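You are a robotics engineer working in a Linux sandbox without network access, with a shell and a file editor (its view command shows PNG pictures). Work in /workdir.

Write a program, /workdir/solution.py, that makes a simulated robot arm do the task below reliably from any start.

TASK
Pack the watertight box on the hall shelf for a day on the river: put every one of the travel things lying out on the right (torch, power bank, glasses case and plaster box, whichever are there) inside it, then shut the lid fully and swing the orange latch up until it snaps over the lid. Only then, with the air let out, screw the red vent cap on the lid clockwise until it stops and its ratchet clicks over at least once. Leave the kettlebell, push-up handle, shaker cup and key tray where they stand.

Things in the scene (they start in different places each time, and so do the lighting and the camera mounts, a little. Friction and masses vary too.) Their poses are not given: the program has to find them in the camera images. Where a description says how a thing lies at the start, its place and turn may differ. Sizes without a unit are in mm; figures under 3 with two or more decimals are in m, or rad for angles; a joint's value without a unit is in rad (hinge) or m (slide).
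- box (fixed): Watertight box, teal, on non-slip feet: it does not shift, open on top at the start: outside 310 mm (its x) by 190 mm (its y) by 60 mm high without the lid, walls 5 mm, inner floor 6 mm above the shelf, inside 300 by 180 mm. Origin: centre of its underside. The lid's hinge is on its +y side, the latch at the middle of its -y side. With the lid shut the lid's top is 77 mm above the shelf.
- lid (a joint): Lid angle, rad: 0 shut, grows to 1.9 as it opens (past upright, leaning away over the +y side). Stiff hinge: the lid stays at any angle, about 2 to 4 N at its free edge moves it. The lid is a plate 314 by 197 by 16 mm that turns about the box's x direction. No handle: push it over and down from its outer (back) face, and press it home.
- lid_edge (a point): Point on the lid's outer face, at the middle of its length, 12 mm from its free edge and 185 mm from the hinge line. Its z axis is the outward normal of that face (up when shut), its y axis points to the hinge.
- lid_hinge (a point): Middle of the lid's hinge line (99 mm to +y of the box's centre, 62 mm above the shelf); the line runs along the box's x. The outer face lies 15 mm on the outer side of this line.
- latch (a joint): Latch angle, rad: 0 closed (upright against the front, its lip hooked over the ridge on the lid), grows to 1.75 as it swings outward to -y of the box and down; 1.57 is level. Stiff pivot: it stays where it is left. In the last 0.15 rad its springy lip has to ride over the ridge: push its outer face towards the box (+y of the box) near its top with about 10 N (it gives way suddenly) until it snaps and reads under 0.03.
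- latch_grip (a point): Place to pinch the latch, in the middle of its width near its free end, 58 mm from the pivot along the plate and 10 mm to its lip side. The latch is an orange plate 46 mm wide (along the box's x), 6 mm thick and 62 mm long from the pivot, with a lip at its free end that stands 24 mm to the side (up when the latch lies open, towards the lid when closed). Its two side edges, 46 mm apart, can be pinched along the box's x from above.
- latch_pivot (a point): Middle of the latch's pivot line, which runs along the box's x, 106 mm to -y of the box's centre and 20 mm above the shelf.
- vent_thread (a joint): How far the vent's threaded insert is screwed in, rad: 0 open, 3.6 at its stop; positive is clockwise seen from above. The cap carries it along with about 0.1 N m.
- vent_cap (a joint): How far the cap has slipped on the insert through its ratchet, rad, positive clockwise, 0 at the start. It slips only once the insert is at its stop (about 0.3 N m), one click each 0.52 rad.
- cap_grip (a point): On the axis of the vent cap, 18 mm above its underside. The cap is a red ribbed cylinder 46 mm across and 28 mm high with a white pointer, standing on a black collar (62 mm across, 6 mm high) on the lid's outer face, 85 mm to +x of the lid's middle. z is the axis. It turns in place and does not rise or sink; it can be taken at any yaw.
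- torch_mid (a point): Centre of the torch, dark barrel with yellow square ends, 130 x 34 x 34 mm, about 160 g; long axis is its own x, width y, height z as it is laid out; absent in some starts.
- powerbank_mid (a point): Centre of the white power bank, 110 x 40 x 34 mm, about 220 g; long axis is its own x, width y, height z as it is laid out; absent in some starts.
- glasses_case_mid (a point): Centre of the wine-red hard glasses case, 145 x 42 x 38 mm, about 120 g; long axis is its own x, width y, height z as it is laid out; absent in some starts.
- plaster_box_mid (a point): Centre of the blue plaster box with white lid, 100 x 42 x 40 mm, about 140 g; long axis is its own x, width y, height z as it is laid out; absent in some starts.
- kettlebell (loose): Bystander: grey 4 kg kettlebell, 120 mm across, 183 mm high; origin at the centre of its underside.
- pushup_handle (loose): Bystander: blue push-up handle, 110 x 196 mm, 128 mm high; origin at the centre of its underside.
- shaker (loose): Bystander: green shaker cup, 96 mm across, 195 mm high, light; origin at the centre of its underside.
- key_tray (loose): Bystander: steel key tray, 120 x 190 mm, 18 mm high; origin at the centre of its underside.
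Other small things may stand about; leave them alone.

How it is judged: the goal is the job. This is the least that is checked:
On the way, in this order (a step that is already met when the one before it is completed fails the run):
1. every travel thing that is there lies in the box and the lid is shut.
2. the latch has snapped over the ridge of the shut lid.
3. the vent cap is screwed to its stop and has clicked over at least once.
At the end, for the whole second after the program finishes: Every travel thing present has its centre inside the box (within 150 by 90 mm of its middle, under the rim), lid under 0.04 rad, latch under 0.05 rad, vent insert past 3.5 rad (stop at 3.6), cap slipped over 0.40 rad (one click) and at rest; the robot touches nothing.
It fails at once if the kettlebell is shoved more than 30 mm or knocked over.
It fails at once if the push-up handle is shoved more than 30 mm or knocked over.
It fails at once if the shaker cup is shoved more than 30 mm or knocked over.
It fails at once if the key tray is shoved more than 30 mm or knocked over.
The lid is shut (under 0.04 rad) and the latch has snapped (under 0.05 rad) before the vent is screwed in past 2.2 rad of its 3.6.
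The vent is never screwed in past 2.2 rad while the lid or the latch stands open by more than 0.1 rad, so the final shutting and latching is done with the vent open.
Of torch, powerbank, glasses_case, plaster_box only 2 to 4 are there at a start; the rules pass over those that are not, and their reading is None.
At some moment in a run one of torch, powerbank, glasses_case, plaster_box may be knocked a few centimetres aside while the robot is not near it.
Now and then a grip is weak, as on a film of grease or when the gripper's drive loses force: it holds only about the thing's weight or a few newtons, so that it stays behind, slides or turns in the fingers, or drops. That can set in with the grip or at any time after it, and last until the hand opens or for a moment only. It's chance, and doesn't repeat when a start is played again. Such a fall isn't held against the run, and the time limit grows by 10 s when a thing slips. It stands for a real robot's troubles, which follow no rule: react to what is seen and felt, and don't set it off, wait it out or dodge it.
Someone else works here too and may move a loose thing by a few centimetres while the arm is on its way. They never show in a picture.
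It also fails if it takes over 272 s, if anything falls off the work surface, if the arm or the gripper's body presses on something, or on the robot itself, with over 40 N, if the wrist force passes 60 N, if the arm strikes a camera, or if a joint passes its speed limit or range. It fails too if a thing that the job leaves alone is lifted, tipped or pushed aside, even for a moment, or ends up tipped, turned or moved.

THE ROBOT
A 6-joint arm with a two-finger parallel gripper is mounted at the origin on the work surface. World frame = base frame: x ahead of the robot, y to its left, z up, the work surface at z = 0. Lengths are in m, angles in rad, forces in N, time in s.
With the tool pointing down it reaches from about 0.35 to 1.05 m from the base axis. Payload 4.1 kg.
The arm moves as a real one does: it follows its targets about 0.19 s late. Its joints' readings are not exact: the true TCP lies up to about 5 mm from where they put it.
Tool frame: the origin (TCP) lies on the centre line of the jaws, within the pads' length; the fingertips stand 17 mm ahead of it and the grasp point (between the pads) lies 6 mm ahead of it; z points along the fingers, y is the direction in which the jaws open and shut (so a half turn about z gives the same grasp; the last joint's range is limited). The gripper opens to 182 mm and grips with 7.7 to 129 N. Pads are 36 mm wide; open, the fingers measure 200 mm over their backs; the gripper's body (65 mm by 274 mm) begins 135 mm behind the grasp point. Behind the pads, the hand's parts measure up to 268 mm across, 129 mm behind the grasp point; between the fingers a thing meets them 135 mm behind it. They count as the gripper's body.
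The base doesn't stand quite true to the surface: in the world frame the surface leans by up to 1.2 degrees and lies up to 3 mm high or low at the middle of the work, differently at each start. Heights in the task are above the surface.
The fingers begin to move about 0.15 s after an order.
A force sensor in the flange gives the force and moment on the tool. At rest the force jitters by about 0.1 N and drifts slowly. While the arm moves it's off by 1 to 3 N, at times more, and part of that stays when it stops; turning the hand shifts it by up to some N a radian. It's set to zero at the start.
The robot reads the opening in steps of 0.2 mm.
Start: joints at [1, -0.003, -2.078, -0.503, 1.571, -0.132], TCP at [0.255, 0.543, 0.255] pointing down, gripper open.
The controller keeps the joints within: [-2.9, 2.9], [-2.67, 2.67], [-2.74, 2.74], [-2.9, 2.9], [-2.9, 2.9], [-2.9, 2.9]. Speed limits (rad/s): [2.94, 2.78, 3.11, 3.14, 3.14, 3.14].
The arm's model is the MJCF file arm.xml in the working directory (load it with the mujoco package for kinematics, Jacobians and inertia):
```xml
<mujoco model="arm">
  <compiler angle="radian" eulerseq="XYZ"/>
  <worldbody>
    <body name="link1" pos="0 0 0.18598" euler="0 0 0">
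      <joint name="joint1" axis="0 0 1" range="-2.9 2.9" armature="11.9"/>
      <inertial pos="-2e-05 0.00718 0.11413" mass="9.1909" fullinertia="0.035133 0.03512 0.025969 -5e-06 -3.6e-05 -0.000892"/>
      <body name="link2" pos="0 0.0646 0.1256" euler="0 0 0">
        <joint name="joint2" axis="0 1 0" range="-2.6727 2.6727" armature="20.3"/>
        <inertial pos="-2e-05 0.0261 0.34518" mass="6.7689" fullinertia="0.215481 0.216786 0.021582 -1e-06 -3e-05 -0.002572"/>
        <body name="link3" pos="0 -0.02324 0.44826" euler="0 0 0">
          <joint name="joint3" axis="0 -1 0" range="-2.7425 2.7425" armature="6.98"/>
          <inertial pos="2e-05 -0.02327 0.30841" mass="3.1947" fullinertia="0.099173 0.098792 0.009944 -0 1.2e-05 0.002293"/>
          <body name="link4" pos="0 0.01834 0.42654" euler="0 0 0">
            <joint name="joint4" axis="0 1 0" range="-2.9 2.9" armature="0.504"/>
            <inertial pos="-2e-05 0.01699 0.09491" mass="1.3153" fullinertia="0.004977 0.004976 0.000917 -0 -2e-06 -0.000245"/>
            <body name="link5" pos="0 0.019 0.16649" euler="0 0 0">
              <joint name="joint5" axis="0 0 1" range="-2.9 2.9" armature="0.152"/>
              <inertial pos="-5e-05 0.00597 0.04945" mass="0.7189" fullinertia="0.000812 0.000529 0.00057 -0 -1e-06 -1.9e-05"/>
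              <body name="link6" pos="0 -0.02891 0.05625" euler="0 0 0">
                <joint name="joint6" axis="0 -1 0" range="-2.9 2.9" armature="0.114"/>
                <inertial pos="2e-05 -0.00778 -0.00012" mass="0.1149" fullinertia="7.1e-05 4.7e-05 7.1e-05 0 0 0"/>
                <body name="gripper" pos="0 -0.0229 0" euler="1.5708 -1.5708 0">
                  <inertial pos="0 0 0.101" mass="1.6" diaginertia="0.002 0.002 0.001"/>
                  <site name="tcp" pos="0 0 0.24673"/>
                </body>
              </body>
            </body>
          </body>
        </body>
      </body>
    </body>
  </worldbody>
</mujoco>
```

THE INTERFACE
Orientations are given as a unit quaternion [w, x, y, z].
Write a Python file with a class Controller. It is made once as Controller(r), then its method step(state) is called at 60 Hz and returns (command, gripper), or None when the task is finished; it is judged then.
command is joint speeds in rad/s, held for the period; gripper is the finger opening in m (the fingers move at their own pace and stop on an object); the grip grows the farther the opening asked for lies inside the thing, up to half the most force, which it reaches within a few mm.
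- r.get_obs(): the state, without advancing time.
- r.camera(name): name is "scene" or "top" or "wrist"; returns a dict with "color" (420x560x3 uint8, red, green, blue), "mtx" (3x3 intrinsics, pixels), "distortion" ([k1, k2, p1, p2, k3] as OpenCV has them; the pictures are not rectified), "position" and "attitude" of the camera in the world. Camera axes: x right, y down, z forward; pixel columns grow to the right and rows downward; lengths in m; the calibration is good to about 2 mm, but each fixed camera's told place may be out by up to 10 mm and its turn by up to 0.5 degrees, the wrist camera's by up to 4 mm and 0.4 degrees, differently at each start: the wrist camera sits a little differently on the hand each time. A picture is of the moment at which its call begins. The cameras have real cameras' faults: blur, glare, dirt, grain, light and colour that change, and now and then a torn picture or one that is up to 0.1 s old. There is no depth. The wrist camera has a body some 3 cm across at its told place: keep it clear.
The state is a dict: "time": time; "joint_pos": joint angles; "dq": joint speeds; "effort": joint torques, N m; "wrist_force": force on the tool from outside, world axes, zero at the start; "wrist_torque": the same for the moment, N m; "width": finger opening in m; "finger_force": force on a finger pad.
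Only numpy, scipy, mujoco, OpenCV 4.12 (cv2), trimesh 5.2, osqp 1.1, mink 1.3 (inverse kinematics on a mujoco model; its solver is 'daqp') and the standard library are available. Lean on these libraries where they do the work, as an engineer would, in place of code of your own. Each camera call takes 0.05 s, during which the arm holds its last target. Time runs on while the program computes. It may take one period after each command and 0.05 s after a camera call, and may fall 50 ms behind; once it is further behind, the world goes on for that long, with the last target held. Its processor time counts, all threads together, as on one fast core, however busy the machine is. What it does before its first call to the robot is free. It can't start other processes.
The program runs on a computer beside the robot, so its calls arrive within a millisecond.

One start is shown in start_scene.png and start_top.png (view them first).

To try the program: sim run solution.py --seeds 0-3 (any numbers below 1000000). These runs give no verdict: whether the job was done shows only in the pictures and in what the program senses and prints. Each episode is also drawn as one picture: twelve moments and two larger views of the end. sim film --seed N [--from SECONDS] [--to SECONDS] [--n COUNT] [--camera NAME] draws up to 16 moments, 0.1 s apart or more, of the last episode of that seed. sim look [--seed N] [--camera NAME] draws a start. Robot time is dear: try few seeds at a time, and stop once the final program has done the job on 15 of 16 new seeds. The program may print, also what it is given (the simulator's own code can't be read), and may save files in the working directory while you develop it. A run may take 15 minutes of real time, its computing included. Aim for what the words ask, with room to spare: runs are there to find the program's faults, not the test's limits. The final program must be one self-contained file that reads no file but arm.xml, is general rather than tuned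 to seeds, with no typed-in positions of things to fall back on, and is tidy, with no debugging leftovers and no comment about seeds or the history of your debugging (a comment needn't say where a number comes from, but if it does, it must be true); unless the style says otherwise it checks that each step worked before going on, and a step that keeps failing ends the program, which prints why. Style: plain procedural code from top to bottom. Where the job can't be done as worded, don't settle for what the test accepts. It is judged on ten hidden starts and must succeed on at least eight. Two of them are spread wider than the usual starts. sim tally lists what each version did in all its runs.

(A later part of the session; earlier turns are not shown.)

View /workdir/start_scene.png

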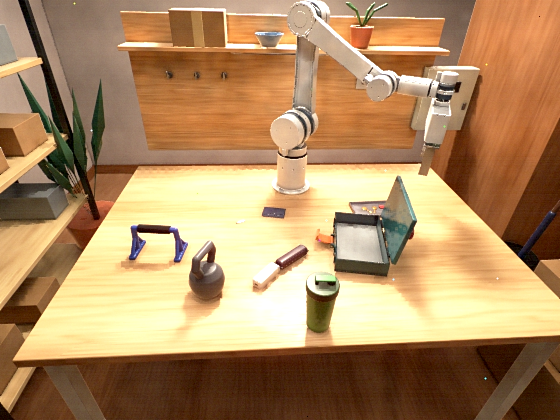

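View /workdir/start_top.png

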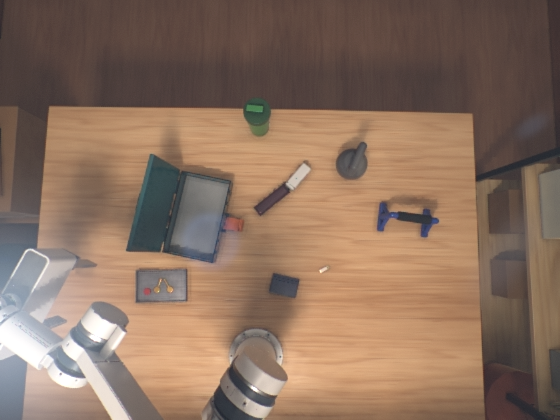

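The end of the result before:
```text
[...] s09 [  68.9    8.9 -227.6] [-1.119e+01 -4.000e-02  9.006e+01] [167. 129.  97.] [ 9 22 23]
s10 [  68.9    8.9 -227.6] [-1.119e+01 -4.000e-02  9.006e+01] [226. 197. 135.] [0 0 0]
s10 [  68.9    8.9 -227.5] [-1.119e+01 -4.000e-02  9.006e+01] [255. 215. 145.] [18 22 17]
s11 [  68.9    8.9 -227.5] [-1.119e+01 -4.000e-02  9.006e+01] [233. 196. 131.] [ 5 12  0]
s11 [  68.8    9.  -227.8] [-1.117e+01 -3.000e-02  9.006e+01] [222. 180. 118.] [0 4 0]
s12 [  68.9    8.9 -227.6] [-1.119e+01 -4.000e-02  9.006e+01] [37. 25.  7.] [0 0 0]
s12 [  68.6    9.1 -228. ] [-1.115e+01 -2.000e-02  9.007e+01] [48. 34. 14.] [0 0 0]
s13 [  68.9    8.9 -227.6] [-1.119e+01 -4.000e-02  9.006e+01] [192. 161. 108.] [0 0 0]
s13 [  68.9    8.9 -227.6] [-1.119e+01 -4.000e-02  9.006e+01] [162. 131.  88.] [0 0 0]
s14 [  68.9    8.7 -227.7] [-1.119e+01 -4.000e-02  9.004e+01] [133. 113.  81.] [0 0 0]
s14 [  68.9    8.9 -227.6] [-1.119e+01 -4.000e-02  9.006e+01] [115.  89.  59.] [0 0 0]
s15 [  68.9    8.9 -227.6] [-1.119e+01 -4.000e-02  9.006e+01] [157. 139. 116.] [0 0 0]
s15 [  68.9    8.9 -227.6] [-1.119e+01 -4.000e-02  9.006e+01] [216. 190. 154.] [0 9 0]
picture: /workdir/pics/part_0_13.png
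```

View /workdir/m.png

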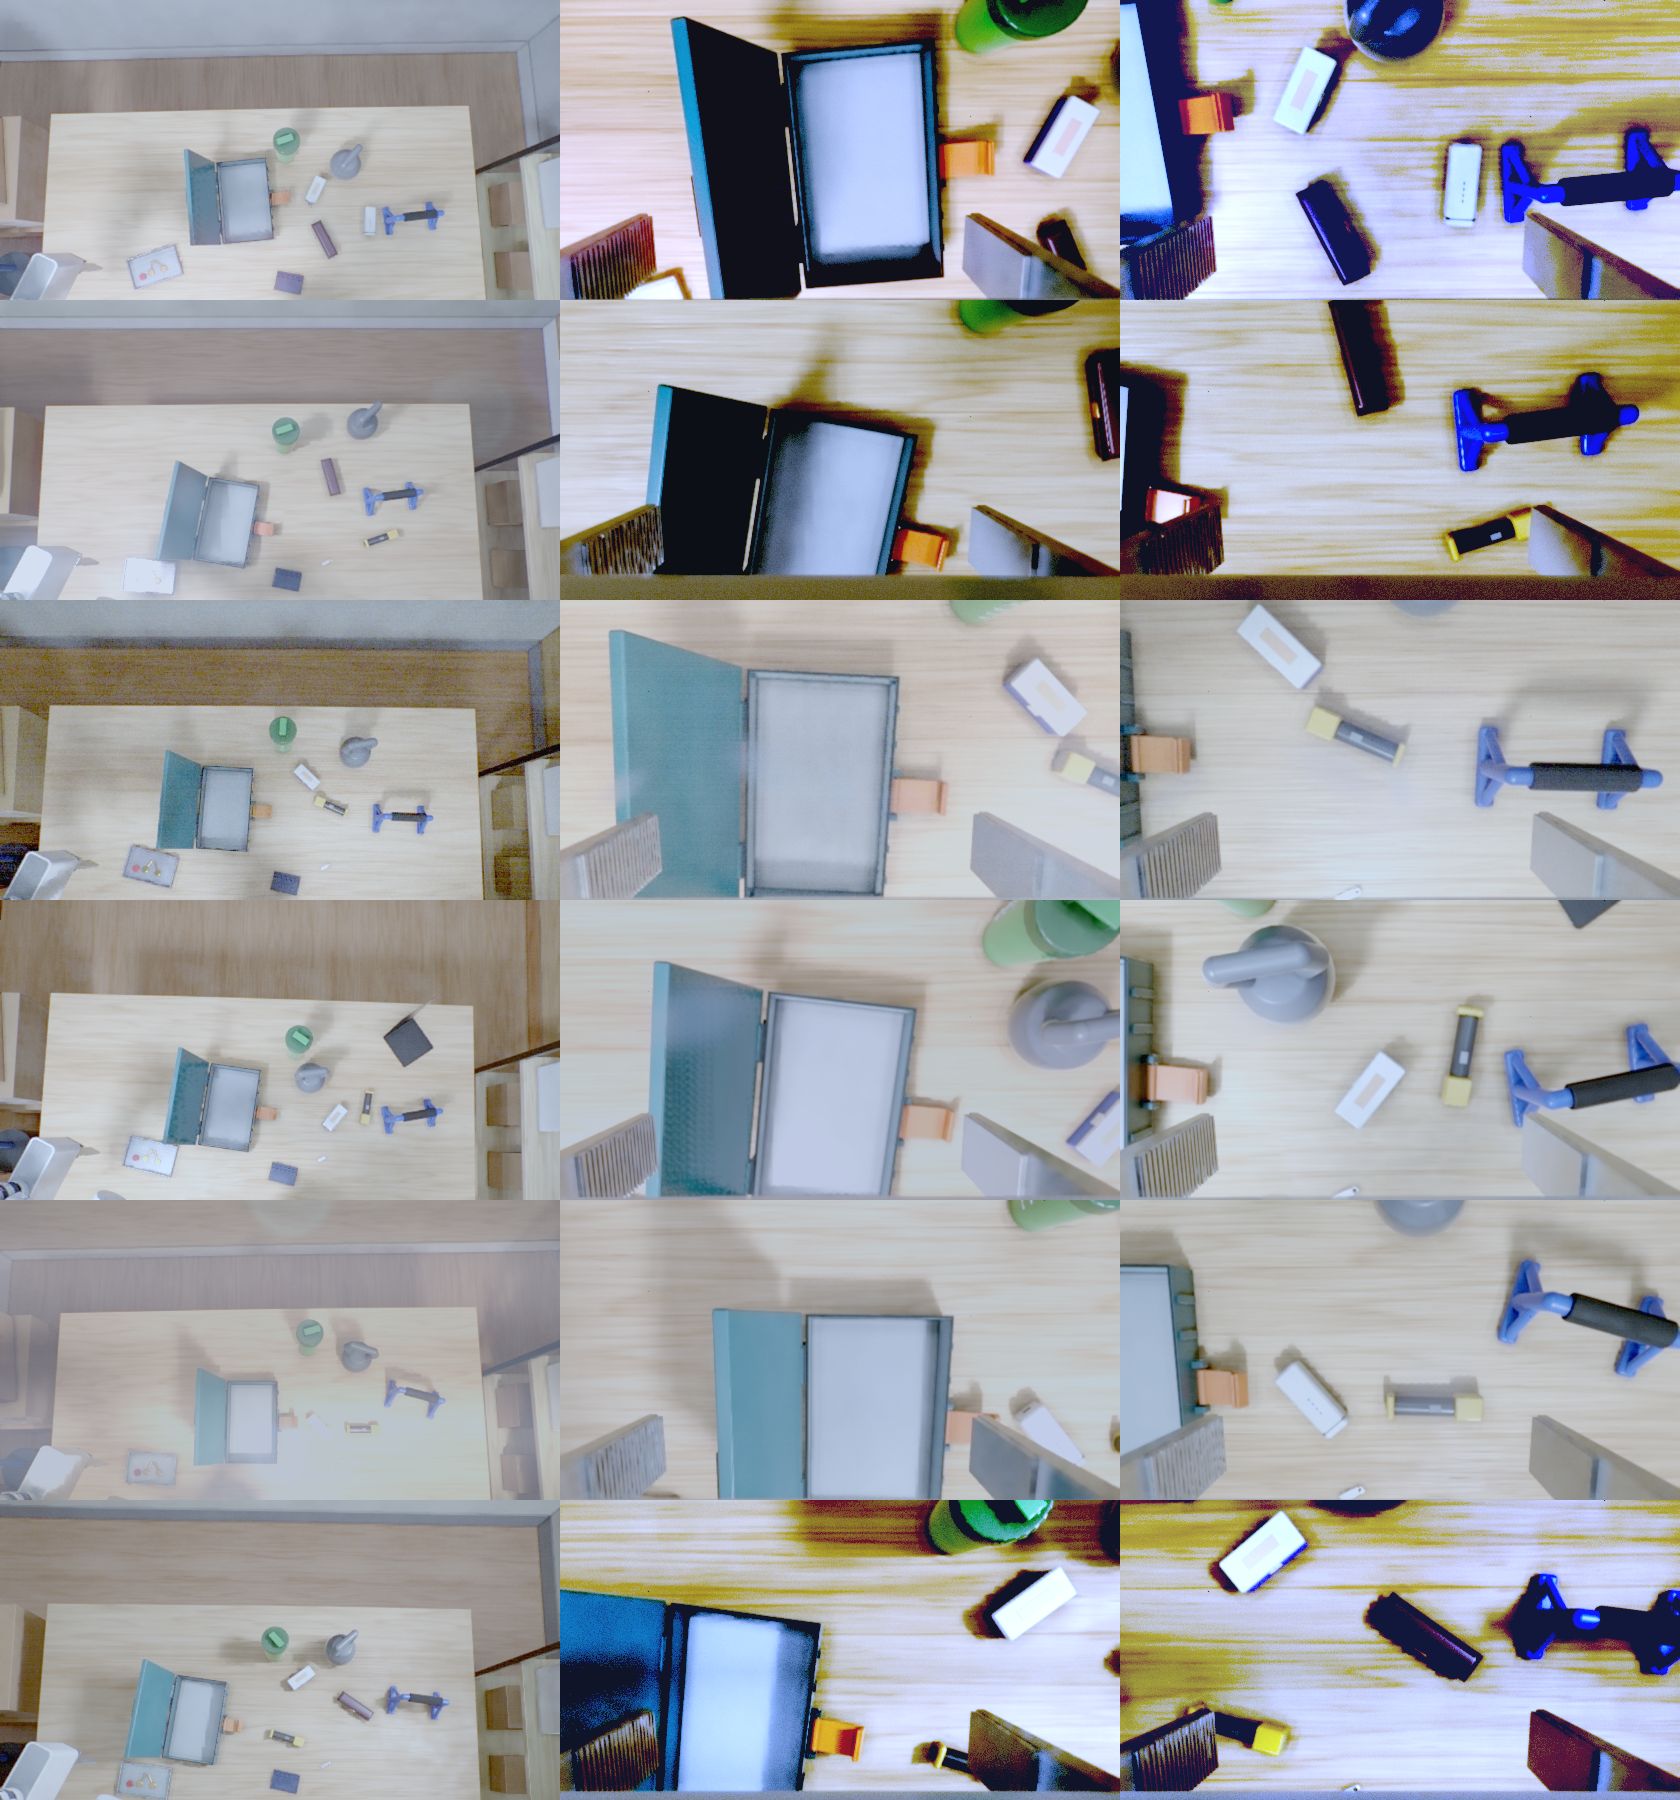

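```bash
cd /workdir; mkdir -p dev/w; cat > dev/b.py <<'E'
import pickle,glob,numpy as np,cv2
from scipy.spatial.transform import Rotation as Rot
def ortho(c,z,x0,y0,res,n,m):
    R=Rot.from_quat(c['attitude'],scalar_first=True).as_matrix()
    A=np.array([[0,-res,x0],[-res,0,y0],[0,0,z]])-np.outer(c['position'],[0,0,1])
    H=c['mtx']@R.T@A
    return cv2.warpPerspective(c['color'],H,(n,m),flags=cv2.WARP_INVERSE_MAP|cv2.INTER_CUBIC)[...,::-1]
L=lambda s:pickle.load(open(f'dev/d1/s{s}.pkl','rb'))[0]
a=ortho(L(15)[6],.06,.82,.3,.0005,900,900)
b=ortho(L(14)[6],.06,.82,.35,.0005,900,900)
c=ortho(L('06')[9],.036,.8,-.1,.0005,900,900)
d=ortho(L('15')[9],.036,.8,-.2,.0005,900,900)
im=np.vstack([np.hstack([a,b]),np.hstack([c,d])])
cv2.imwrite('m.png',im)
E
python dev/b.py
```

View /workdir/m.png

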